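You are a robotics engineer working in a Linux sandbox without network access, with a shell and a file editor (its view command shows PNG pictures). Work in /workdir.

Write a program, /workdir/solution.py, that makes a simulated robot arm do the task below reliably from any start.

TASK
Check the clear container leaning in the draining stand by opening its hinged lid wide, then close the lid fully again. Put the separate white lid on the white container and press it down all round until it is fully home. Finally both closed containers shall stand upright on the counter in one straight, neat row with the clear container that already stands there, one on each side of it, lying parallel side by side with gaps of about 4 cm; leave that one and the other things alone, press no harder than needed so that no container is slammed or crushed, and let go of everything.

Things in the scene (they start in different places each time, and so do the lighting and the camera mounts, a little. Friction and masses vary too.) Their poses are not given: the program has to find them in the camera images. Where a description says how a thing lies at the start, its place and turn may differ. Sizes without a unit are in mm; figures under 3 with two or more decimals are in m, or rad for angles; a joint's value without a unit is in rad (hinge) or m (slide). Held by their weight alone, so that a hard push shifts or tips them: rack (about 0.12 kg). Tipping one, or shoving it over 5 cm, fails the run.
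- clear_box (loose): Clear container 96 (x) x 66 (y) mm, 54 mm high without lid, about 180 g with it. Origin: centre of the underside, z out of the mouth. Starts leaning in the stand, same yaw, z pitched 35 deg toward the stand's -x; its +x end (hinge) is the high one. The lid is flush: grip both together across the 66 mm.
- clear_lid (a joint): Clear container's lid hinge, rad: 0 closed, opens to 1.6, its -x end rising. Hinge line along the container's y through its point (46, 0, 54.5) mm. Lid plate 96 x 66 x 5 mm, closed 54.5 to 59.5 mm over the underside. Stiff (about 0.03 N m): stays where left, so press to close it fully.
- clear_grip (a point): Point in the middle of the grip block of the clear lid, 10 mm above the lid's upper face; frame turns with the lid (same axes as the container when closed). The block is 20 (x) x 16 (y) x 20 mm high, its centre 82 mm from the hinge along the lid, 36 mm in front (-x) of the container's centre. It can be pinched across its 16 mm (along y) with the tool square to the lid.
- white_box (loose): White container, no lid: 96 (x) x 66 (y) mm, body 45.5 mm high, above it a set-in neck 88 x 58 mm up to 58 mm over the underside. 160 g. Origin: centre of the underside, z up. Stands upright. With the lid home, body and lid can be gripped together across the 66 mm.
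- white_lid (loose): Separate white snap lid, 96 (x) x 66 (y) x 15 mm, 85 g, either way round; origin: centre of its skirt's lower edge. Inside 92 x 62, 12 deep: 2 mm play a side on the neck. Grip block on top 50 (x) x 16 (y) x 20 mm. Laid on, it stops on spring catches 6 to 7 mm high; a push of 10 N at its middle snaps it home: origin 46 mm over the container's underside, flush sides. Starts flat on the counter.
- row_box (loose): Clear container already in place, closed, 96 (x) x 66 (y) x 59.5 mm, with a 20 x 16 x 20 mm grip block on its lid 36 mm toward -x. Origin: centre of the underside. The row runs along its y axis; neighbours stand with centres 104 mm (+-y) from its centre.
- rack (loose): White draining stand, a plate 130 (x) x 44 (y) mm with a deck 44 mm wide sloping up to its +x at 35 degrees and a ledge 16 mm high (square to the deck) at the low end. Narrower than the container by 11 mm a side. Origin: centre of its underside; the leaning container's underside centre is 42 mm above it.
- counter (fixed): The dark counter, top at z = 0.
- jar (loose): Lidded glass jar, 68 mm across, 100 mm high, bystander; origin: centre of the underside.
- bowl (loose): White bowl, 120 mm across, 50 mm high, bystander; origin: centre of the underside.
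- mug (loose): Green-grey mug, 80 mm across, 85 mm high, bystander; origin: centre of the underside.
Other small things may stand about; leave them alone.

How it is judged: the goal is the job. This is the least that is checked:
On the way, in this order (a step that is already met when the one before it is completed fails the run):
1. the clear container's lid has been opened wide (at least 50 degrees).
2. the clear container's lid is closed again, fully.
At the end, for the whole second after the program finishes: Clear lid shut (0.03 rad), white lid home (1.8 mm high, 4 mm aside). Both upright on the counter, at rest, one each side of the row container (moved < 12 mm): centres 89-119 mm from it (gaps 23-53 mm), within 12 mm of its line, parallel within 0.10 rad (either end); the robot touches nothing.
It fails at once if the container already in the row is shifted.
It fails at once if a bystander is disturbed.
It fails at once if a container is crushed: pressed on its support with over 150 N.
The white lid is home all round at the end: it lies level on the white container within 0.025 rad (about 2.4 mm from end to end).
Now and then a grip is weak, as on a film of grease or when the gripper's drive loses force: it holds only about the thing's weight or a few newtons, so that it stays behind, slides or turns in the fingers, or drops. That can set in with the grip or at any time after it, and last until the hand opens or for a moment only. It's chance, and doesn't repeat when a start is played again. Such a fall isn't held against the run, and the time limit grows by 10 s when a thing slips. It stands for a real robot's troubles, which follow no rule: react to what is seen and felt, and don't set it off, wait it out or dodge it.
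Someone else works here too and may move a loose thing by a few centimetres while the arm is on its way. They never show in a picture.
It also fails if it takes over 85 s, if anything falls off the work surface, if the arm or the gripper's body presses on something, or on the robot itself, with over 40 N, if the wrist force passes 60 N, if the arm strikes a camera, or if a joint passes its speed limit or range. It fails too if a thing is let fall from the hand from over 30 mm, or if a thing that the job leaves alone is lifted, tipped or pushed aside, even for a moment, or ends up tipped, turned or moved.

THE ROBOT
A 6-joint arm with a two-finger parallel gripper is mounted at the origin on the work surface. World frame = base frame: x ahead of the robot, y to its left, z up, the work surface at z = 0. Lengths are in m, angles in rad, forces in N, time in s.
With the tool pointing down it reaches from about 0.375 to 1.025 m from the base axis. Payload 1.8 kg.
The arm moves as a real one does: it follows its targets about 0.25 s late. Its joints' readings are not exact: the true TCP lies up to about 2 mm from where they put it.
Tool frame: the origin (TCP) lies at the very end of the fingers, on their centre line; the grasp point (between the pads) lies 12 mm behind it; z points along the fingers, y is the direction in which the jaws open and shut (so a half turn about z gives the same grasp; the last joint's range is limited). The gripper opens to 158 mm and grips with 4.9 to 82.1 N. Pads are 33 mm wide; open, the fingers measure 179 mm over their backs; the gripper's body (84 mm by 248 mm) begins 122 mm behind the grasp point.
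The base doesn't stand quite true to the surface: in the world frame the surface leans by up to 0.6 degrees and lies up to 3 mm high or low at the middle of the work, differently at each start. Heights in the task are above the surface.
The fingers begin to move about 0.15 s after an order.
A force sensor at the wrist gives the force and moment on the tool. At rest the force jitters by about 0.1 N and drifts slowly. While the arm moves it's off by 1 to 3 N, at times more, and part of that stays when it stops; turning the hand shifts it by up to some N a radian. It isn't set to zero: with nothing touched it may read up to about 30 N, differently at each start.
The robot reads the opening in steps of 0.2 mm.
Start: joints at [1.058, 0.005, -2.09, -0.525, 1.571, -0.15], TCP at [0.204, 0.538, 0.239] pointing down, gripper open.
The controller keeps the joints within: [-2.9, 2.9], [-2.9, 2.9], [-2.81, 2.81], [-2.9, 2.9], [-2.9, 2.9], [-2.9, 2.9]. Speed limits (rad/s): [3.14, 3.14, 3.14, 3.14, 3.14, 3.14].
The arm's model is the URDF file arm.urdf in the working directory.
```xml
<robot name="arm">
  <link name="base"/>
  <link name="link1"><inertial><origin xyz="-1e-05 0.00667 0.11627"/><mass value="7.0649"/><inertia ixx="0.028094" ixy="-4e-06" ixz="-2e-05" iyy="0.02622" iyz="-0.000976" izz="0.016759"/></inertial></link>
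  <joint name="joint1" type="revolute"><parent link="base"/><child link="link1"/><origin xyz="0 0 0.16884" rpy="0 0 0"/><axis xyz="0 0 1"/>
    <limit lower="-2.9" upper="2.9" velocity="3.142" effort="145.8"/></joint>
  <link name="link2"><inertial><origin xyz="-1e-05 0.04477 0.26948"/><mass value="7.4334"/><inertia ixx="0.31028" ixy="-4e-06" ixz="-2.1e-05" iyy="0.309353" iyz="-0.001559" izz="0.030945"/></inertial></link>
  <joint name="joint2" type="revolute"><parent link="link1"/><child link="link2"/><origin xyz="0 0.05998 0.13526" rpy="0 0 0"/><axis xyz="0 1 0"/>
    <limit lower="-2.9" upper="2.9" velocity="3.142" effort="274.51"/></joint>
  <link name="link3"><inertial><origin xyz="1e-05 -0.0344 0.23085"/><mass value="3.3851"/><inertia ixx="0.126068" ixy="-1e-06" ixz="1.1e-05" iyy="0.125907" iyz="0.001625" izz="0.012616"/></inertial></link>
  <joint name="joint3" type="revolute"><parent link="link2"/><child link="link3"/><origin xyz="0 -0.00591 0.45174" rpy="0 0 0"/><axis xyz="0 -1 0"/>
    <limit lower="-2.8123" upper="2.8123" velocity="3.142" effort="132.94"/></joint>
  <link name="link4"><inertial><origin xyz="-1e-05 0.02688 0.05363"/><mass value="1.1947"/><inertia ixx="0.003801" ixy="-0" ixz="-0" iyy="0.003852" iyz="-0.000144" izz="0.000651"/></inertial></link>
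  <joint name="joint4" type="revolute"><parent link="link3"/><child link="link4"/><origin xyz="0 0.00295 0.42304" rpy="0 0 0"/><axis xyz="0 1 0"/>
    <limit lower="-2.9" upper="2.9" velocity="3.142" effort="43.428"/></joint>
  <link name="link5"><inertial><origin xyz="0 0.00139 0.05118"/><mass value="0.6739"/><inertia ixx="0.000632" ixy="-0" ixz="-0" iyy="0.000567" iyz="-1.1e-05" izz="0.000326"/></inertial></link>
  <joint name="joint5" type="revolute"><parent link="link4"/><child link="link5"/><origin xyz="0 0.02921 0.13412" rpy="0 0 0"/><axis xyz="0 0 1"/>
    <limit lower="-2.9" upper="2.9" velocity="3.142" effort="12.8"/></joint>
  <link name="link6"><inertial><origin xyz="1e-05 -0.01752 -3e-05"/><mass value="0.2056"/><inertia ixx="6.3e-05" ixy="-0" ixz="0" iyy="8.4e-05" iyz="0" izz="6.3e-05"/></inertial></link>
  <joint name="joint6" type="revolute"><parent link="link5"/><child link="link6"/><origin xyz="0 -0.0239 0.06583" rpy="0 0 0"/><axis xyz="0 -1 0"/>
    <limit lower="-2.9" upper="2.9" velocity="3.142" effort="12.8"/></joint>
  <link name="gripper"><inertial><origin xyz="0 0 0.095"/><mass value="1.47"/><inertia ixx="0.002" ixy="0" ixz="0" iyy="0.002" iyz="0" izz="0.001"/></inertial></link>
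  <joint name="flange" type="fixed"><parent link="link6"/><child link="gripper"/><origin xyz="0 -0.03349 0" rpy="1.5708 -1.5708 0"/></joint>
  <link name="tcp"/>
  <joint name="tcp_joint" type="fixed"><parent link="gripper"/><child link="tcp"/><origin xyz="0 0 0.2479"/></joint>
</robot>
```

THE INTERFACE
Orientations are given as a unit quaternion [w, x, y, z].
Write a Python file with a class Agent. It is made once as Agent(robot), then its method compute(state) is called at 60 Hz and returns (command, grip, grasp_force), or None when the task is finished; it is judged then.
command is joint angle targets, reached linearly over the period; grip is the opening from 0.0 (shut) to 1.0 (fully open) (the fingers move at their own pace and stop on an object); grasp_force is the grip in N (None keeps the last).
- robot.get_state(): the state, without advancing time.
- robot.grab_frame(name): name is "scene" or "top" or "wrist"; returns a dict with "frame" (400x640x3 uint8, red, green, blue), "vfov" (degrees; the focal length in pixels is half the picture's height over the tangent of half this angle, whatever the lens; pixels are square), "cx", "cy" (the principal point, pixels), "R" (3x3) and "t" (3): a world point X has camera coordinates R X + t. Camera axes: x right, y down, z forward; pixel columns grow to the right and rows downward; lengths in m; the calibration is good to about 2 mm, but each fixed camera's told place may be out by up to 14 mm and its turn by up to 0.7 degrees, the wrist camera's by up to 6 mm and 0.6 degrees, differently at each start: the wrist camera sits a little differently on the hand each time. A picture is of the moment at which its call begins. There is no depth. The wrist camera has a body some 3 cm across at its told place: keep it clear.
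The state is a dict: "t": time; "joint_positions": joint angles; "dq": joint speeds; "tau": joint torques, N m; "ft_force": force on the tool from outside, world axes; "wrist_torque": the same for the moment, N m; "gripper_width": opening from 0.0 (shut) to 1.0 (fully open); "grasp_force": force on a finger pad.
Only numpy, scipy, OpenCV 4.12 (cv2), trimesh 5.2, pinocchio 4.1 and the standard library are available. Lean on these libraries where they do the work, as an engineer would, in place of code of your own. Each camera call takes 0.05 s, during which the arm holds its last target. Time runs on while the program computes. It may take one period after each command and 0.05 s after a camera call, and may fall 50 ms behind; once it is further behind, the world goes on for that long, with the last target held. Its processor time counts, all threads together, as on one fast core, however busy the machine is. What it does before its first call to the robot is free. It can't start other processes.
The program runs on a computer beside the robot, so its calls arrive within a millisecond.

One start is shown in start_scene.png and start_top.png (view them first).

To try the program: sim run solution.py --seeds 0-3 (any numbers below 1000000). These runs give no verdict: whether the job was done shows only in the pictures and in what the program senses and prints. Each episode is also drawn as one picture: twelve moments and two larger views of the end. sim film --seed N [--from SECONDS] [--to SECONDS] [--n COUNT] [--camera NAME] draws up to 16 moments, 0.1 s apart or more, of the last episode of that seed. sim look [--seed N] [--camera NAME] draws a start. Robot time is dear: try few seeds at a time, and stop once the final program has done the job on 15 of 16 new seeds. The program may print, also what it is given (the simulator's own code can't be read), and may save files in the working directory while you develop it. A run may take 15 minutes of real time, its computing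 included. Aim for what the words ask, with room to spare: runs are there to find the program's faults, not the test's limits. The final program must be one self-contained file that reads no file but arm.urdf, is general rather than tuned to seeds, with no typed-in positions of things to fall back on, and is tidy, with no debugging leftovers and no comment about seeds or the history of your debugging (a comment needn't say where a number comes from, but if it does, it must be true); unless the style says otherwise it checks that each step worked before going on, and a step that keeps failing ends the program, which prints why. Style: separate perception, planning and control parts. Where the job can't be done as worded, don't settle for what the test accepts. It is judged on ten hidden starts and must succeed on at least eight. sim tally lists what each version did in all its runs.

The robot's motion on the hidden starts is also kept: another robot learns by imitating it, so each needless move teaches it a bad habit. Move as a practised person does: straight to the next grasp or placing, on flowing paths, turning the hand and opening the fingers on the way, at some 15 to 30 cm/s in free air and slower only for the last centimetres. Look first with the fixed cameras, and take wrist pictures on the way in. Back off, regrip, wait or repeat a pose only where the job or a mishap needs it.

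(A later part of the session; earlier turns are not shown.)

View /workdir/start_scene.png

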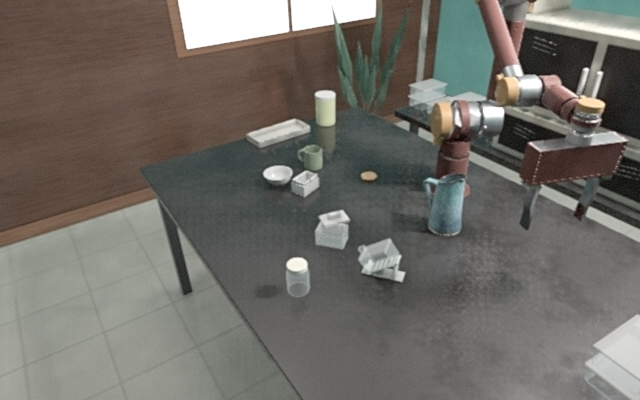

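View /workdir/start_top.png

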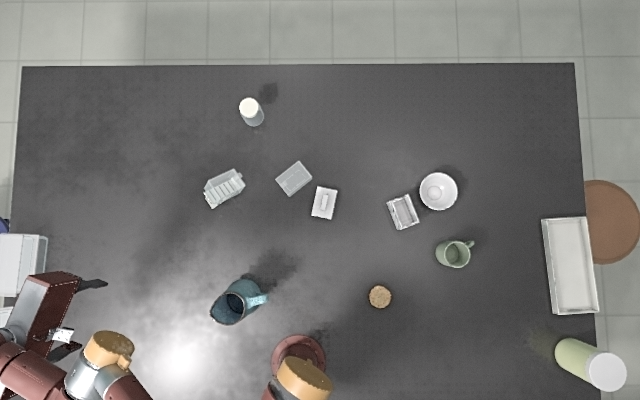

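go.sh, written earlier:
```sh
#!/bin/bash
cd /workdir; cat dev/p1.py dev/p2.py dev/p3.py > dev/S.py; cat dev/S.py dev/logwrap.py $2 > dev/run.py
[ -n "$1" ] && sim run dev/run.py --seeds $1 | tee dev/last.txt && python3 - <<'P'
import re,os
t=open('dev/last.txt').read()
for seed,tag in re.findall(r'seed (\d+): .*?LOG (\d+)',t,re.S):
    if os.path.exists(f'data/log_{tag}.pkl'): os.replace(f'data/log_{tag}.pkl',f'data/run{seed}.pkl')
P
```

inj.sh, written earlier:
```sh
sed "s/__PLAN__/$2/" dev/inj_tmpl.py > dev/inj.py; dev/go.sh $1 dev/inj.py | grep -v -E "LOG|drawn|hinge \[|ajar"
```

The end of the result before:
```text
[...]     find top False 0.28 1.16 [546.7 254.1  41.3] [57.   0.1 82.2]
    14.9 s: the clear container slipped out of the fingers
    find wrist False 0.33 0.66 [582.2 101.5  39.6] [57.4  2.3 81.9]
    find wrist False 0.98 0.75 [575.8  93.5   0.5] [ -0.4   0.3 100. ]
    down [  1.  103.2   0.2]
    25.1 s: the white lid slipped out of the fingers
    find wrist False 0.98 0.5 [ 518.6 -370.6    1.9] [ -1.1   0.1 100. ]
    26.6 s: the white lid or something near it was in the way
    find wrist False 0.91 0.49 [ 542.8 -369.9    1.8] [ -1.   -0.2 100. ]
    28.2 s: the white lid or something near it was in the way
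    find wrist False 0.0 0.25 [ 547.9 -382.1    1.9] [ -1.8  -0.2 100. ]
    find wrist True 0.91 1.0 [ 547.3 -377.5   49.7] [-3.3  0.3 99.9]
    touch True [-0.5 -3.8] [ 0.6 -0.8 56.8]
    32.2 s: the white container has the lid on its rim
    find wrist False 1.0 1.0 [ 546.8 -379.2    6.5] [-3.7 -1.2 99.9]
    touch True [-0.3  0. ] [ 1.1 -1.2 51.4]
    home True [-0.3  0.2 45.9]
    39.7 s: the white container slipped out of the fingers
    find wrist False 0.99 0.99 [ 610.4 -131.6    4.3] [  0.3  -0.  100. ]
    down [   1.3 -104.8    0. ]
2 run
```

```bash
cd /workdir && cat dev/p1.py
```

```bash
cd /workdir && cat dev/p2.py
```

```bash
cd /workdir && head -c 29000 dev/p3.py
```

```bash
cd /workdir && tail -c +29001 dev/p3.py; cat dev/go.sh dev/inj.sh dev/logwrap.py; cat dev/rep.py; sim tally
```

```text
"""Check the clear container, close the white one and stand both in the row.

Perception  Shapes are unions of convex solids whose outlines are fitted to image edges.
            One Kalman filter holds the poses, the cameras' mounting errors and the counter.
Control     The hand follows a sum of overlapping smooth strokes, so that goals can be
            corrected in flight.
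Planning    Geometry of grasps, paths and places, and the sequence of checked steps.
"""
from collections import deque
from functools import lru_cache
from itertools import product

import cv2
import numpy as np
import pinocchio as pin
from scipy.linalg import block_diag

cv2.setNumThreads(1)

MM = 1e-3

# ======================================================================================
# Geometry and the things' dimensions
# ======================================================================================

LEAN = np.radians(35)
HINGE = np.array([46, 0, 54.5]) * MM
JAW_RANGE = 0.158
ROW_PITCH = 0.104
LID_HOME = 0.046


def frame(position=(0, 0, 0), yaw=0.0, pitch=0.0, roll=0.0):
    """A homogeneous transform with the rotation Rz(yaw) Ry(pitch) Rx(roll)."""
    out = np.eye(4)
    out[:3, :3] = pin.rpy.rpyToMatrix(float(roll), float(pitch), float(yaw))
    out[:3, 3] = position
    return out


def inverse(pose):
    out = np.eye(4)
    out[:3, :3] = pose[:3, :3].T
    out[:3, 3] = -out[:3, :3] @ pose[:3, 3]
    return out


def apply(pose, points):
    return points @ pose[:3, :3].T + pose[:3, 3]


def nudged(pose, delta):
    """The pose shifted by delta[:3] and turned about its own origin by delta[3:]."""
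    out = pose.copy()
    out[:3, :3] = pin.exp3(np.array(delta[3:6])) @ pose[:3, :3]
    out[:3, 3] += delta[:3]
    return out


def heading(pose):
    return np.arctan2(pose[1, 0], pose[0, 0])


def wrap(angle, period=2 * np.pi):
    return (angle + period / 2) % period - period / 2


def cuboid(x, y, z):
    """Corners of a cuboid given by three ranges in mm; a single number is a centred size."""
    spans = [(-s / 2, s / 2) if np.isscalar(s) else s for s in (x, y, z)]
    return np.array(list(product(*spans))) * MM


def turned(*rings):
    """Vertices of a convex round solid through (diameter, height) rings in mm."""
    a = np.linspace(0, 2 * np.pi, 20, endpoint=False)
    return np.vstack([np.c_[d / 2 * np.cos(a), d / 2 * np.sin(a), np.full(len(a), z)]
                      for d, z in rings]) * MM


def hinge_turn(angle):
    """Motion of the clear lid in its container's frame."""
    return frame(HINGE, pitch=angle) @ frame(-HINGE)


class Shape:
    """Convex solids as vertex arrays. Edges of solid parts show through the clear ones."""

    def __init__(self, solid=(), clear=(), creases=False, headroom=0.0):
        self.solid, self.clear, self.headroom = list(solid), list(clear), headroom
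        self.tops = [part[1::2] for part in self.solid if creases and np.ptp(part[:, 1]) > 0.02]
        self.parts = self.solid + self.clear
        self.vertices = np.vstack(self.parts)


IN_STAND = frame((0, 0, 0.042), pitch=-LEAN)
ON_DECK = [cuboid((-54, 55), 44, (-5, 0)), cuboid((-54, -48), 44, (0, 16))]
STAND = Shape([cuboid(130, 44, (0, 5))] + [apply(IN_STAND, part) for part in ON_DECK])
WHITE_BOX = Shape([cuboid(96, 66, (0, 45.5)), cuboid(88, 58, (45.5, 58))], creases=True)
WHITE_LID = Shape([cuboid(96, 66, (0, 15)), cuboid(50, 16, (15, 35))], creases=True)
WHITE_SHUT = Shape([cuboid(96, 66, (0, 61)), cuboid(50, 16, (61, 81))], creases=True)
ROW_BOX = Shape(clear=[cuboid(96, 66, (0, 59.5))], headroom=0.02)   # its block, at either end
JAR = Shape([turned((62, 88), (62, 100))], [turned((68, 0), (68, 84))])
BOWL = Shape([turned((50, 0), (100, 25), (120, 50))])
MUG = Shape([turned((76, 0), (80, 85)), cuboid((38, 66), 10, (25, 72))])


@lru_cache(maxsize=None)
def clear_shape(angle=0.0, in_stand=False):
    """A clear container with its lid at the given angle, with or without the stand under it."""
    block = cuboid((-46, -26), 16, (59.5, 79.5))
    if angle == 0:
        clear = [cuboid(96, 66, (0, 59.5)), block]
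    else:
        lid = [cuboid(96, 66, (54.5, 59.5)), block]
        clear = [cuboid(96, 66, (0, 54))] + [apply(hinge_turn(angle), part) for part in lid]
    stand = [apply(inverse(IN_STAND), part) for part in STAND.parts] if in_stand else []
    return Shape(stand, clear)


def pad_shape(opening):
    half = opening / 2 / MM
    return Shape([cuboid(28, (s * (half + 0.8), s * (half + 3.5)), (-44.8, -0.5)) for s in (-1, 1)])


def hand_parts(opening):
    """What the wrist camera sees of the hand, in the tool frame."""
    half = opening / 2 / MM
    parts = [cuboid(48, 248, (-170, -150))]
    for s in (-1, 1):
        pad = cuboid(29, (s * half, s * (half + 8)), (-45, 0))
        root = cuboid(24, (s * (half + 4), s * (half + 18)), (-150, -80))
        rail = cuboid(56, (s * (half + 8), s * (half + 70)), (-170, -150))
        parts += [pad, np.vstack([pad[::2], root]), rail]
    return parts


# ======================================================================================
# Perception
# ======================================================================================

class View:
    """One picture with its told calibration and the hand's state at that moment."""

    DIRECTIONS = 16

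    def __init__(self, name, shot, tool, opening, twist):
        self.name, self.tool, self.opening = name, tool, opening
        self.colour = shot["frame"]
        self.size = np.array(self.colour.shape[1::-1])
        self.focal = self.size[1] / 2 / np.tan(np.radians(shot["vfov"]) / 2)
        self.centre = np.array([shot["cx"], shot["cy"]]) - 0.5
        told = np.eye(4)
        told[:3, :3], told[:3, 3] = shot["R"], shot["t"]
        self.told = inverse(told)
        self.twist = np.zeros(6)    # the camera's velocity, in its own axes
        if name == "wrist":
            self.twist = pin.SE3(told @ tool).action @ twist
        self.use_channel(cv2.cvtColor(self.colour, cv2.COLOR_RGB2GRAY))

    def use_channel(self, image):
        self.image = cv2.GaussianBlur(image.astype(np.float32), (0, 0), 0.7)
        self.gradient = cv2.merge([cv2.Sobel(self.image, cv2.CV_32F, 1, 0, scale=1 / 8),
                                   cv2.Sobel(self.image, cv2.CV_32F, 0, 1, scale=1 / 8)])

    def project(self, points):
        return points[..., :2] / np.maximum(points[..., 2:], 0.01) * self.focal + self.centre

    def mask(self, parts, margin=0):
        """Pixels covered by convex parts given in camera coordinates."""
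        out = np.zeros(self.size[::-1], np.uint8)
        for part in parts:
            if part[:, 2].min() > 0.02:
                hull = cv2.convexHull(np.round(self.project(part) * 8).astype(np.int32))
                cv2.fillConvexPoly(out, hull, 1, shift=3)
                if margin:
                    cv2.polylines(out, [hull], True, 1, 2 * margin, shift=3)
        return out

    def covered(self, mask, pixels):
        """Whether pixels lie on the mask or too near the picture's border."""
        inside = np.clip(pixels, 3, self.size - 4)
        at = np.round(inside).astype(int)
        return (mask[at[:, 1], at[:, 0]] > 0) | (inside != pixels).any(1)

    def _sample(self, parts, pose, spacing):
        """Points along the image hulls of convex parts, outward normals, and the part of each."""
        starts, ends, owner = [], [], []
        for k, part in enumerate(parts):
            pixels = self.project(apply(pose, part)).astype(np.float32)
            hull = cv2.convexHull(pixels, returnPoints=False)[:, 0]
            starts.append(part[hull])
            ends.append(part[np.roll(hull, -1)])
            owner.append(np.full(len(hull), k))
        starts, ends, owner = map(np.concatenate, (starts, ends, owner))
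        along = self.project(apply(pose, ends)) - self.project(apply(pose, starts))
        length = np.linalg.norm(along, axis=1) + 1e-9
        counts = np.minimum(np.round(length / spacing), 60).astype(int)
        edge = np.repeat(np.arange(len(counts)), counts)
        share = (np.arange(len(edge)) - (np.cumsum(counts) - counts)[edge] + 0.5) / counts[edge]
        points = starts[edge] + share[:, None] * (ends - starts)[edge]
        normals = np.c_[along[:, 1], -along[:, 0]] / length[:, None]
        return points, normals[edge], owner[edge]

    def outline(self, shape, pose, spacing, creases=False):
        """Edge points (in the shape's frame), their outward image normals, and which are outline.

        Creases are the edges between a top face and a visible side. When the side is in shadow
        they show more strongly than the outline just beyond them.
        """
        sampled = shape.parts + (shape.tops if creases else [])
        points, normals, owner = self._sample(sampled, pose, spacing)
        parts = [apply(pose, part) for part in shape.parts]
        pixels = self.project(apply(pose, points))
        solids, everything = self.mask(parts[:len(shape.solid)]), self.mask(parts)
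        near, far = (np.where(owner < len(shape.solid), self.covered(solids, pixels + step * normals),
                              self.covered(everything, pixels + step * normals)) for step in (1.6, 3.5))
        outer = owner < len(parts)
        keep = np.where(outer, ~near & ~far, near)
        return points[keep], normals[keep], outer[keep]

    def find_edges(self, pixels, normals, reach, clear):
        """Bright-to-dark steps along the normals: their offsets, and 0 to 1 how distinct each is.

        Against glare a clear thing may be the darker side, so there either sense counts.
        """
        steps = np.arange(-reach - 0.5, reach + 0.51, 0.5)
        at = (pixels[:, None] + steps[:, None] * normals[:, None]).astype(np.float32)
        tangents = (normals[:, None, ::-1] * [1, -1]).astype(np.float32)
        gradient = sum(cv2.remap(self.gradient, at + k * tangents, None, cv2.INTER_LINEAR)
                       for k in (-1, 0, 1)) / 3
        fall = -(gradient * normals[:, None]).sum(2)
        if clear:
            beyond = (pixels + 6 * normals)[:, None].astype(np.float32)
            fall = np.where(cv2.remap(self.image, beyond, None, cv2.INTER_LINEAR) > 150, np.abs(fall), fall)
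        across = np.abs((gradient * tangents).sum(2))[:, 1:-1]
        before, here, after = fall[:, :-2], fall[:, 1:-1], fall[:, 2:]
        peak = (here >= before) & (here > after) & (here > 1.5 * across)
        offsets = steps[1:-1] + 0.25 * (before - after) / np.minimum(before - 2 * here + after, -1e-6)
        return np.where(peak, offsets, 0.0), peak * np.clip((here - 1.5) / 3, 0, 1)

    def edge_maps(self, blocked, slack):
        """For each outward direction, how well each pixel's surroundings serve as an outline."""
        strength, angle = cv2.cartToPolar(-self.gradient[..., 0], -self.gradient[..., 1])
        strength = (255 * strength ** 2 / (strength ** 2 + 36)).astype(np.uint8)
        direction = (np.round(angle * (self.DIRECTIONS / 2 / np.pi)).astype(np.uint8)
                     % self.DIRECTIONS)
        kernel = np.ones((2 * slack + 1,) * 2, np.uint8)
        exact = [cv2.dilate(strength * (direction == k), kernel) for k in range(self.DIRECTIONS)]
        maps = np.array([np.maximum(exact[k], np.maximum(exact[k - 1], exact[k + 1 - len(exact)])
                                    // 4 * 3) for k in range(self.DIRECTIONS)])
        hidden = blocked > 0
        hidden[[0, -1]] = hidden[:, [0, -1]] = True
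        maps[:, hidden] = 80
        return maps

    def score_shifts(self, maps, shape, pose, shifts, spacing):
        """Outline support, 0 to 1, for the shape at each shift (camera axes) of a pose."""
        points, normals, _ = self.outline(shape, pose, spacing)
        if len(points) < 8:
            return np.zeros(len(shifts))
        direction = np.round(np.arctan2(normals[:, 1], normals[:, 0])
                             * self.DIRECTIONS / 2 / np.pi).astype(int) % self.DIRECTIONS
        seen, shifts = apply(pose, points).astype(np.float32), shifts.astype(np.float32)
        scale = np.float32(self.focal) / np.maximum(seen[:, 2] + shifts[:, 2:], 0.01)
        u, v = (np.clip((seen[:, k] + shifts[:, k:k + 1]) * scale + np.float32(self.centre[k] + 0.5),
                        0, self.size[k] - 1).astype(np.int32) for k in (0, 1))
        return maps[direction, v, u].mean(1) / 255


class Fit:
    """A shape's pose in the camera, refined on image edges under a Gaussian prior.

    The seven unknowns are a shift, a turn, and the pixels by which bright things look swollen.
    """

    EDGE_NOISE = 1.0      # px, generous because errors along one edge are not independent

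    def __init__(self, view, shape, prior, blocked, start=None, reach=4):
        prior_pose, swelling, prior_cov = prior
        self.shift, self.cov = np.zeros(7), prior_cov
        self.support, self.share_seen, self.surprise = 0.0, 0.0, 0.0
        if start is not None:
            self.shift[:6] = np.r_[start[:3, 3] - prior_pose[:3, 3],
                                   pin.log3(start[:3, :3] @ prior_pose[:3, :3].T)]
        self.pose = nudged(prior_pose, self.shift)
        if self.pose[2, 3] < 0.1:
            return
        prior_info = np.linalg.inv(prior_cov)
        close_up = view.name == "wrist"
        spacing = 2.5 if close_up else 2
        for window in (reach + 2, 2.5, 2):
            points, normals, outer = view.outline(shape, self.pose, spacing, creases=close_up)
            pixels = view.project(apply(self.pose, points))
            free = ~view.covered(blocked, pixels)
            if (free & outer).sum() < 12:
                return
            points, normals, outer, pixels = points[free], normals[free], outer[free], pixels[free]
            offsets, distinct = view.find_edges(pixels, normals, window, close_up and bool(shape.clear))
            expected = self._best_slide(normals, offsets, distinct, reach) if window > reach else 0
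            nearest = (distinct / (1 + (offsets - expected) ** 2)).argmax(1)
            offset, distinct = (a[np.arange(len(a)), nearest] for a in (offsets, distinct))
            target = pixels + offset[:, None] * normals
            miss = offset - np.ravel(expected)
            for tolerance in np.array([1.0, 0.7, 0.5]) * min(window, 3):
                weight = distinct / (1 + (miss / tolerance) ** 2) ** 2 / self.EDGE_NOISE ** 2
                seen = apply(self.pose, points)
                miss = ((target - view.project(seen)) * normals).sum(1) - swelling - self.shift[6]
                slope = np.c_[normals, -(normals * seen[:, :2]).sum(1) / seen[:, 2]]
                slope *= view.focal / seen[:, 2:]
                jacobian = np.c_[slope, np.cross(seen - self.pose[:3, 3], slope), np.ones(len(seen))]
                self.cov = np.linalg.inv(prior_info + jacobian.T @ (weight[:, None] * jacobian))
                step = self.cov @ (jacobian.T @ (weight * miss) - prior_info @ self.shift)
                self.shift, miss = self.shift + step, miss - jacobian @ step
                self.pose = nudged(prior_pose, self.shift)
        matched = distinct * np.exp(-0.5 * (miss / 0.9) ** 2)
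        self.support = self._support(matched * np.where(outer, 1.0, 0.5), outer, normals)
        self.share_seen = outer.sum() * spacing / perimeter(view, shape, self.pose)
        self.surprise = float(self.shift @ prior_info @ self.shift)

    @staticmethod
    def _support(matched, outer, normals):
        """Share of the outline confirmed; low also if the shape has only slid along its long edges."""
        overall = min(1.0, matched.sum() / outer.sum())
        facing = (normals @ np.linalg.eigh(normals[outer].T @ normals[outer])[1]) ** 2
        by_axis = (matched @ facing + 2 * overall) / (outer @ facing + 2)
        return float(min(overall, by_axis.min() + 0.2))

    @staticmethod
    def _best_slide(normals, offsets, distinct, reach):
        """Offsets along the normals for the image shift that lays most points on an edge."""
        slides = np.mgrid[-reach:reach + 1, -reach:reach + 1].reshape(2, -1).T
        point, step = np.nonzero(distinct)
        miss = normals[point] @ slides.T - offsets[point, step][:, None]
        votes = distinct[point, step] @ np.maximum(1 - (miss / 1.5) ** 2, 0)
        votes *= 1 - 0.2 * (slides ** 2).sum(1) / reach ** 2
        return (normals @ slides[votes.argmax()])[:, None]


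def perimeter(view, shape, pose):
    pixels = view.project(apply(pose, shape.vertices)).astype(np.float32)
    return cv2.arcLength(cv2.convexHull(pixels), True)
```

```text


class Failure(Exception):
    """The job cannot go on."""


class Thing:
    """A tracked object. Its pose is in the tool frame while held, else in the world frame."""

    def __init__(self, name, shape, index):
        self.name, self.shape, self.index = name, shape, index
        self.pose = None
        self.rest = np.eye(4)       # pose relative to its spot on the counter
        self.held = False

    def top(self):
        return apply(self.pose, self.shape.vertices)[:, 2].max() + self.shape.headroom


class World:
    """Estimates of the things, of each camera's mounting error and of the counter's plane."""

    WORK_AREA = np.array([[0.22, -0.65], [0.92, 0.65]])
    GOOD = 0.6      # share of the visible outline that image edges must confirm

    def __init__(self):
        self.mounts = {name: np.eye(4) for name in ("wrist", "top", "scene")}
        self.mount_index = {name: slice(6 * k, 6 * k + 6) for k, name in enumerate(self.mounts)}
        self.counter, self.counter_index = np.zeros(3), slice(18, 21)
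        # Wrist pictures: s by which motion blur trails, px by which white and clear things swell.
        self.optics, self.optics_index = np.array([0.004, 0.35, 0.1]), slice(21, 24)
        kinds = [("clear container", clear_shape(0.0, True)), ("white container", WHITE_BOX),
                 ("white lid", WHITE_LID), ("row container", ROW_BOX), ("stand", STAND),
                 ("jar", JAR), ("bowl", BOWL), ("mug", MUG)]
        self.things = [Thing(*kind, slice(24 + 6 * k, 30 + 6 * k)) for k, kind in enumerate(kinds)]
        self.clear, self.box, self.lid, self.row, self.stand = self.things[:5]
        self.bystanders = self.things[5:]
        self.clear.rest, self.lid_angle = IN_STAND, 0.0
        spread = np.r_[[0.003] * 3, [0.005] * 3, ([0.008] * 3 + [0.007] * 3) * 2,
                       0.002, 0.005, 0.005, 0.008, 0.2, 0.15, np.ones(6 * len(kinds))]
        self.cov = np.diag(spread ** 2)

    # ---- frames -----------------------------------------------------------------------

    def camera(self, view):
        return view.told @ self.mounts[view.name] @ nudged(np.eye(4), -self.optics[0] * view.twist)

    def present(self):
        return [thing for thing in self.things if thing.pose is not None]

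    def ground(self, xy, yaw=0.0):
        """The frame that lies in the counter's surface at a place."""
        height, slope_x, slope_y = self.counter
        z = height + slope_x * (xy[0] - 0.6) + slope_y * xy[1]
        return frame((xy[0], xy[1], z), pitch=-slope_x, roll=slope_y) @ frame(yaw=yaw)

    def _parent(self, view, held):
        """The tool frame or the world frame, in camera coordinates."""
        if held:
            return inverse(view.told @ self.mounts[view.name]) @ view.tool
        return inverse(self.camera(view))

    def _blocked(self, view, thing=None):
        """Pixels where the hand or other things spoil the outline of a thing."""
        parts = [apply(self._parent(view, True), part) for part in hand_parts(view.opening)]
        for other in self.present():
            if other is not thing and not (thing is self.lid and other is self.box and self._on_box()):
                pose = self._parent(view, other.held) @ other.pose
                parts += [apply(pose, part) for part in other.shape.parts]
        return view.mask(parts, margin=2 if view.name == "wrist" else 1)

    def _on_box(self):
        return not self.lid.held and self.lid.rest[2, 3] > 0.02

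    # ---- filter -----------------------------------------------------------------------

    def _redefine(self, thing, jacobian, noise):
        """Make the thing's error a linear function of the present errors, plus noise."""
        rows = jacobian @ self.cov
        self.cov[thing.index], self.cov[:, thing.index] = rows, rows.T
        self.cov[thing.index, thing.index] = rows @ jacobian.T + np.diag(np.square(noise))

    def seat(self, thing, spot, rest=None, spread=0.01):
        """State that a thing rests on the counter near a spot (a frame in its surface)."""
        if rest is not None:
            thing.rest = rest
        thing.pose, thing.held = self.ground(spot[:2, 3], heading(spot)) @ thing.rest, False
        jacobian = np.zeros((6, len(self.cov)))
        jacobian[2:5, self.counter_index] = [[1, spot[0, 3] - 0.6, spot[1, 3]], [0, 0, 1], [0, -1, 0]]
        self._redefine(thing, jacobian, [spread, spread, 0.0005, 0.003, 0.003, 10 * spread])

    def spot(self, thing):
        return thing.pose @ inverse(thing.rest)

    def loosen(self, thing, spread):
        self.cov[thing.index, thing.index] += np.diag(np.square(spread))

    def take(self, thing, tool):
        """The jaws have closed on a thing, which centres and squares it between them."""
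        pose = inverse(tool) @ thing.pose
        axis = np.abs(pose[1, :3]).argmax()
        squaring = pin.Quaternion.FromTwoVectors(pose[:3, axis].copy(),
                                                 np.array([0, np.sign(pose[1, axis]), 0]))
        pose[:3, :3], pose[1, 3] = squaring.matrix() @ pose[:3, :3], 0.0
        thing.pose, thing.held = pose, True
        jacobian = np.zeros((6, len(self.cov)))
        jacobian[:, thing.index] = np.kron(np.eye(2), tool[:3, :3].T)
        jacobian[[1, 3, 5]] = 0
        self._redefine(thing, jacobian, [0.001, 0.0002, 0.0005, 0.002, 0.002, 0.003])

    def _expect(self, view, thing=None):
        """Prior of a Fit to a thing (or else the hand), and its dependence on the filter's errors."""
        held = thing is None or thing.held
        parent = self._parent(view, held)
        seen = parent if thing is None else parent @ thing.pose
        by_camera = -np.eye(7, 6)
        by_camera[:3, 3:] = pin.skew(seen[:3, 3])
        jacobian, swelling = np.zeros((7, len(self.cov))), 0.0
        jacobian[:, self.mount_index[view.name]] = by_camera
        by_time = -by_camera @ view.twist * (not held)
        jacobian[:, self.optics_index.start] = by_time
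        if thing is None:
            noise = [0.0005, 0.0006, 0.0022, 0.005, 0.005, 0.005, 0.01]
        elif view.name != "wrist":
            noise = [0.001, 0.001, 0.015, 0.01, 0.01, 0.005, 0.01]
        elif thing in self.bystanders or thing is self.stand:       # their shapes are rough
            noise = [0.0015, 0.0015, 0.004, 0.02, 0.02, 0.02, 0.7]
        else:
            k = 2 if thing.shape.clear else 1
            jacobian[6, self.optics_index.start + k], swelling = 1, self.optics[k]
            noise = ([0.0003, 0.0003, 0.001, 0.015, 0.006, 0.003, 0.15] if held else
                     [0.0006, 0.0006, 0.0012, 0.006, 0.006, 0.003, 0.15])
        if thing is not None:
            jacobian[:6, thing.index] = np.kron(np.eye(2), parent[:3, :3])
        cov = jacobian @ self.cov @ jacobian.T + np.diag(np.square(noise))
        return (seen, swelling, cov + 0.004 ** 2 * np.outer(by_time, by_time)), jacobian

    def _absorb(self, fit, jacobian, cov):
        gain = self.cov @ jacobian.T @ np.linalg.inv(cov)
        step = gain @ fit.shift
        self.cov -= gain @ (cov - fit.cov) @ gain.T
        self.cov = (self.cov + self.cov.T) / 2
        self.counter += step[self.counter_index]
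        self.optics += step[self.optics_index]
        for name, index in self.mount_index.items():
            self.mounts[name] = self.mounts[name] @ nudged(np.eye(4), step[index])
        for thing in self.present():
            thing.pose = nudged(thing.pose, step[thing.index])

    # ---- measurements -----------------------------------------------------------------

    def calibrate_wrist(self, view):
        """Correct the wrist camera's mount from where it sees the red finger pads."""
        colour = view.colour.astype(np.float32)
        redness = (colour[..., 0] - colour[..., 1]) / (colour.mean(2) + 20)
        view.use_channel(130 * cv2.morphologyEx(redness, cv2.MORPH_CLOSE, np.ones((5, 5))))
        prior, jacobian = self._expect(view)
        pads, nothing = pad_shape(view.opening), view.mask([])
        rough = [Fit(view, pads, prior, nothing, frame((0, 0, depth)) @ prior[0], reach=10)
                 for depth in (-0.004, 0, 0.004)]
        fits = [Fit(view, pads, prior, nothing, fit.pose, reach=3) for fit in rough]
        fit = max(fits, key=lambda fit: fit.support)
        if fit.support > 0.5:
            self._absorb(fit, jacobian, prior[2])

    def _scan(self, view, maps, shape, rest, centre, offsets, yaws):
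        """Support for a resting shape over places about a centre: scores and their yaws."""
        world = self._parent(view, False)
        shifts = offsets @ world[:3, :2].T
        spacing = 6 if view.name == "wrist" else 2.5
        scores = np.array([view.score_shifts(maps, shape, world @ self.ground(centre, yaw) @ rest,
                                             shifts, spacing) for yaw in yaws])
        return scores.max(0), np.asarray(yaws)[scores.argmax(0)]

    def _fit_at(self, view, shape, pose, blocked, askew=False):
        """Refine a guessed resting pose, free to slide and turn, and if askew also to tilt."""
        world = self._parent(view, False)
        turn = block_diag(world[:3, :3], world[:3, :3], 1)
        rise, tilt = (0.01, 0.15) if askew else (0.004, 0.015)
        cov = turn @ np.diag(np.square([0.01, 0.01, rise, tilt, tilt, 0.15, 0.1])) @ turn.T
        fit = Fit(view, shape, (world @ pose, self.optics[2] * (view.name == "wrist"), cov), blocked, reach=5 if view.name == "wrist" else 3)
        return fit, self.camera(view) @ fit.pose

    def search(self, view, thing, radius, yaws, rest=None, askew=False):
        """Best fit and world pose of a thing that rests somewhere near its last known place."""
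        centre = self.spot(thing)[:2, 3]
        kept = thing.rest
        thing.rest = rest = kept if rest is None else rest
        blocked = self._blocked(view, thing)
        thing.rest = kept
        maps = view.edge_maps(blocked, 3 if view.name == "wrist" else 1)
        steps = np.arange(-radius, radius + 1e-6, 0.005)
        offsets = np.array([(x, y) for x, y in product(steps, steps) if np.hypot(x, y) <= radius])
        scores, best_yaws = self._scan(view, maps, thing.shape, rest, centre, offsets, yaws)
        pose = self.ground(centre + offsets[scores.argmax()], best_yaws[scores.argmax()]) @ rest
        for _ in range(3 if askew else 1):
            fit, pose = self._fit_at(view, thing.shape, pose, blocked, askew)
        return fit, pose

    def relocate(self, view, thing, pose, rest):
        """Accept a place found by searching; rest is None if the thing lies askew."""
        if rest is None:
            spot = self.ground(pose[:2, 3], heading(pose))
            self.seat(thing, spot, inverse(spot) @ pose)
            self.loosen(thing, [0, 0, 0.005, 0.06, 0.06, 0])
        else:
            self.seat(thing, pose @ inverse(rest), rest)
        self.observe(view, thing, wide=False)

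    def measure(self, view, thing, start=None):
        """Fit a thing where it is expected. Returns the fit and the terms to absorb it with."""
        prior, jacobian = self._expect(view, thing)
        if start is not None:
            start = self._parent(view, thing.held) @ start
        return Fit(view, thing.shape, prior, self._blocked(view, thing), start), jacobian, prior[2]

    def observe(self, view, thing, wide=True):
        """Update a resting thing. True if seen, False if not where expected, None if hidden."""
        fit, jacobian, cov = self.measure(view, thing)
        if fit.share_seen < (0.12 if wide else 0.35):
            return None
        if wide and (fit.support < 0.7 or fit.surprise > 20):
            turns = [0.0] if thing.shape in (JAR, BOWL) else np.linspace(-0.6, 0.6, 11)
            turns = heading(self.spot(thing)) + np.array(turns)
            other, pose = self.search(view, thing, 0.06, turns)
            if other.share_seen > (0.5 if thing.shape.clear else 0.2) and self._better(thing, other, fit):
                fit, jacobian, cov = self.measure(view, thing, pose)
                if fit.surprise > 20 or fit.support < other.support - 0.15:
                    self.seat(thing, pose @ inverse(thing.rest))
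                    fit, jacobian, cov = self.measure(view, thing, pose)
        if fit.support > self.GOOD and fit.surprise <= 20:
            self._absorb(fit, jacobian, cov)
            return True
        return False if fit.support < (0.5 if fit.share_seen > 0.35 else 0.15) or fit.surprise > 20 else None

    def possible_rests(self, thing):
        """How a thing may have come to lie, likeliest first: (rest, whether it may be askew)."""
        if thing is self.clear and self.stand.pose is None:
            return [(IN_STAND, False)]
        rests = [(np.eye(4), False)]
        if thing is self.clear and np.linalg.norm((thing.pose - self.stand.pose)[:2, 3]) < 0.15:
            rests = [(IN_STAND, False)] + rests + [(IN_STAND, True)]
        if thing is self.lid:
            rests += [(frame((0, 0, 0.055)), True)]
            rests += [(frame((0, 0, 0.025), **{axis: 0.6}), True) for axis in ("pitch", "roll")]
        if thing in (self.clear, self.box):
            rests += [(frame((0, 0, height), **{axis: sign * np.pi / 2}) @ frame((0, 0, -0.03)), False)
                      for axis, height in (("roll", 0.033), ("pitch", 0.048)) for sign in (1, -1)]
            rests += [(frame((0, 0, 0.018), **{axis: sign * 0.4}), True)
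                      for axis in ("pitch", "roll") for sign in (1, -1)]
        return rests

    def observe_held(self, view, thing):
        """Follow a thing that may slide or turn between the pads."""
        fit, jacobian, cov = self.measure(view, thing)
        if fit.share_seen < 0.3:
            return
        if fit.support < 0.7 or fit.surprise > 20:
            tool, maps = self._parent(view, True), view.edge_maps(self._blocked(view, thing), 3)
            slides = np.array(list(product(range(-6, 7), [0], range(-2, 9)))) * 0.004
            guesses = []
            for pitch in np.linspace(-0.9, 0.9, 19):
                swung = frame(pitch=pitch) @ thing.pose
                scores = view.score_shifts(maps, thing.shape, tool @ swung, slides @ tool[:3, :3].T, 6)
                guesses.append((scores.max(), frame(slides[scores.argmax()]) @ swung))
            guesses.sort(key=lambda guess: -guess[0])
            kept, trials = (thing.pose, self.cov.copy()), []
            self.loosen(thing, [0.006, 0, 0.006, 0, 0.1, 0])
            for pose in [thing.pose] + [pose for _, pose in guesses[:4]]:
                thing.pose = pose
                trials.append((*self.measure(view, thing), pose))
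            best = max(trials, key=lambda trial: trial[0].support * (trial[0].share_seen > 0.3))
            if not self._better(thing, best[0], fit):
                thing.pose, self.cov = kept
                return
            fit, jacobian, cov, thing.pose = best
        self._absorb(fit, jacobian, cov)

    def convincing(self, thing):
        """Support needed to believe in a new place; less where solid and clear parts overlap."""
        return 0.7 if thing.shape.solid and thing.shape.clear else 0.82

    def _better(self, thing, other, fit):
        """Whether a fit found by searching should replace the one at the expected place."""
        return other.support > max(self.convincing(thing), fit.support + (0.2 if fit.surprise <= 20 else -0.05))

    def hinge_support(self, view, angles):
        """How well the picture supports each of some angles of the clear lid."""
        thing, blocked = self.clear, self._blocked(view, self.clear)
        prior, _ = self._expect(view, thing)
        fits = [Fit(view, clear_shape(angle), prior, blocked) for angle in angles]
        self.dbg = [(round(float(a),2), round(float(f.support), 2), round(f.surprise)) for a, f in zip(angles, fits)]
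        return np.array([fit.support - 0.003 * fit.surprise for fit in fits])

    def observe_hinge(self, view):
        """Measure the clear lid's angle, which may be anything."""
        angles = np.arange(0, 1.65, 0.1)
        best = angles[self.hinge_support(view, angles).argmax()]
        angles = np.clip(best + np.linspace(-0.06, 0.06, 5), 0, 1.6)
        self.set_hinge(angles[self.hinge_support(view, angles).argmax()])

    def lid_looks_open(self, view):
        support = self.hinge_support(view, (0.0, 0.04, 0.08, 0.16, 0.3, 0.6))
        print('ajar?', self.dbg)
        return support.max() > max(0.5, support[0] + 0.05)

    def set_hinge(self, angle):
        self.lid_angle = float(angle)
        self.clear.shape = clear_shape(self.lid_angle, self.stand.pose is None)

    def leave_stand(self):
        """From now on the stand is a thing of its own."""
        self.seat(self.stand, self.spot(self.clear), spread=0.003)
        self.set_hinge(0.0)

    def join_white(self):
        """From now on the white container and its lid are one thing."""
        self.box.shape, self.lid.pose, self.lid.held = WHITE_SHUT, None, False

    def _blobs(self, view):
        """Centres of the bright or green patches in the work area, each with a grid of places on it."""
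        gray = view.image.astype(np.uint8)
        lifted = cv2.morphologyEx(gray, cv2.MORPH_TOPHAT, np.ones((45, 45), np.uint8)) > 22
        red, green, blue = cv2.split(cv2.blur(view.colour, (5, 5)).astype(np.float32))
        lifted |= green > 1.04 * (red + blue) / 2 + 1
        cores = cv2.erode(cv2.morphologyEx(lifted.astype(np.uint8), cv2.MORPH_CLOSE, np.ones((5, 5))),
                          np.ones((7, 7)))
        count, labels = cv2.connectedComponents(cv2.dilate(cores, np.ones((5, 5))))
        (x0, y0), (x1, y1) = self.WORK_AREA
        places = np.mgrid[x0:x1:0.005, y0:y1:0.005].reshape(2, -1).T
        raised = np.c_[places, np.full(len(places), 0.04)]
        pixels = view.project(apply(self._parent(view, False), raised))
        u, v = np.clip(np.round(pixels), 0, view.size - 1).astype(int).T
        groups = (places[labels[v, u] == label] for label in range(1, count))
        return [(group.mean(0), group - group.mean(0)) for group in groups if len(group) > 30]

    def survey(self, top, scene):
        """Find everything in the fixed cameras' pictures."""
        nothing = top.mask([])
        maps, blobs = top.edge_maps(nothing, 1), self._blobs(top)
        if not blobs:
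            raise Failure("nothing is visible on the counter")

        def candidates(shape, rest, yaws, count):
            scans = [self._scan(top, maps, shape, rest, c, offsets, yaws) for c, offsets in blobs]
            scores, best_yaws = map(np.concatenate, zip(*scans))
            places = np.vstack([centre + offsets for centre, offsets in blobs])
            for other in self.present():
                scores[np.linalg.norm(places - other.pose[:2, 3], axis=1) < 0.06] = 0
            found = []
            for _ in range(count):
                k = scores.argmax()
                found.append(self._fit_at(top, shape, self.ground(places[k], best_yaws[k]) @ rest, nothing))
                scores[np.linalg.norm(places - places[k], axis=1) < 0.06] = 0
            return sorted(found, key=lambda result: -result[0].support)

        def register(thing, pose):
            self.seat(thing, pose @ inverse(thing.rest), spread=0.03)
            self._absorb(*self.measure(top, thing))

        turns = np.arange(0, 2 * np.pi, np.pi / 14)
        jar, bowl, mug = self.bystanders

        def locate(thing, yaws):
            fit, pose = candidates(thing.shape, thing.rest, yaws, 3)[0]
            if fit.support > 0.5:
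                register(thing, pose)
                self.observe(scene, thing)

        locate(bowl, [0.0])
        locate(self.clear, turns)
        if self.clear.pose is None:
            raise Failure("the clear container in its stand was not found")

        # From above the other three look alike: the lid is the one that is flat and bright
        # in the middle, and the white container the one with a bright rim and no blue-green tint.
        guesses = [guess for shape in (ROW_BOX, WHITE_LID)
                   for guess in candidates(shape, np.eye(4), turns[:14], 4)]
        oblongs = []
        for fit, pose in sorted(guesses, key=lambda guess: -guess[0].support):
            if fit.support > 0.5 and all(np.linalg.norm((pose - other)[:2, 3]) > 0.05 for other in oblongs):
                oblongs.append(pose)
        if len(oblongs) < 3:
            raise Failure("the white container, its lid and the row container were not all found")
        side_maps = scene.edge_maps(self._blocked(scene), 1)
        offsets = np.mgrid[-2:3, -2:3].reshape(2, -1).T * 0.004
        flatness, whiteness = [], []
        for pose in oblongs[:3]:
            low, tall = (self._scan(scene, side_maps, shape, np.eye(4), pose[:2, 3], offsets,
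                                    [heading(pose)])[0].max() for shape in (WHITE_LID, WHITE_BOX))
            patch = top.mask([apply(self._fit_at(top, WHITE_BOX, pose, nothing)[0].pose, WHITE_BOX.vertices)])
            inner = cv2.erode(patch, np.ones((11, 11))) > 0
            rim = (cv2.erode(patch, np.ones((3, 3))) > 0) & ~inner
            tint = top.colour[inner].mean(0)
            flatness.append(low - tall + np.median(top.image[inner]) / 100)
            whiteness.append(np.percentile(top.image[rim], 85) - np.percentile(top.image[inner], 15)
                             + 5 * (tint[0] - tint[1:].mean()))
        lid = int(np.argmax(flatness))
        row, box = sorted({0, 1, 2} - {lid}, key=whiteness.__getitem__)
        for thing, site in ((self.box, box), (self.lid, lid), (self.row, row)):
            register(thing, self._fit_at(top, thing.shape, oblongs[site], nothing)[1])
        for thing in (self.box, self.lid, self.row):
            self.observe(scene, thing, wide=False)
        locate(mug, turns[::2])
        locate(jar, [0.0])
```

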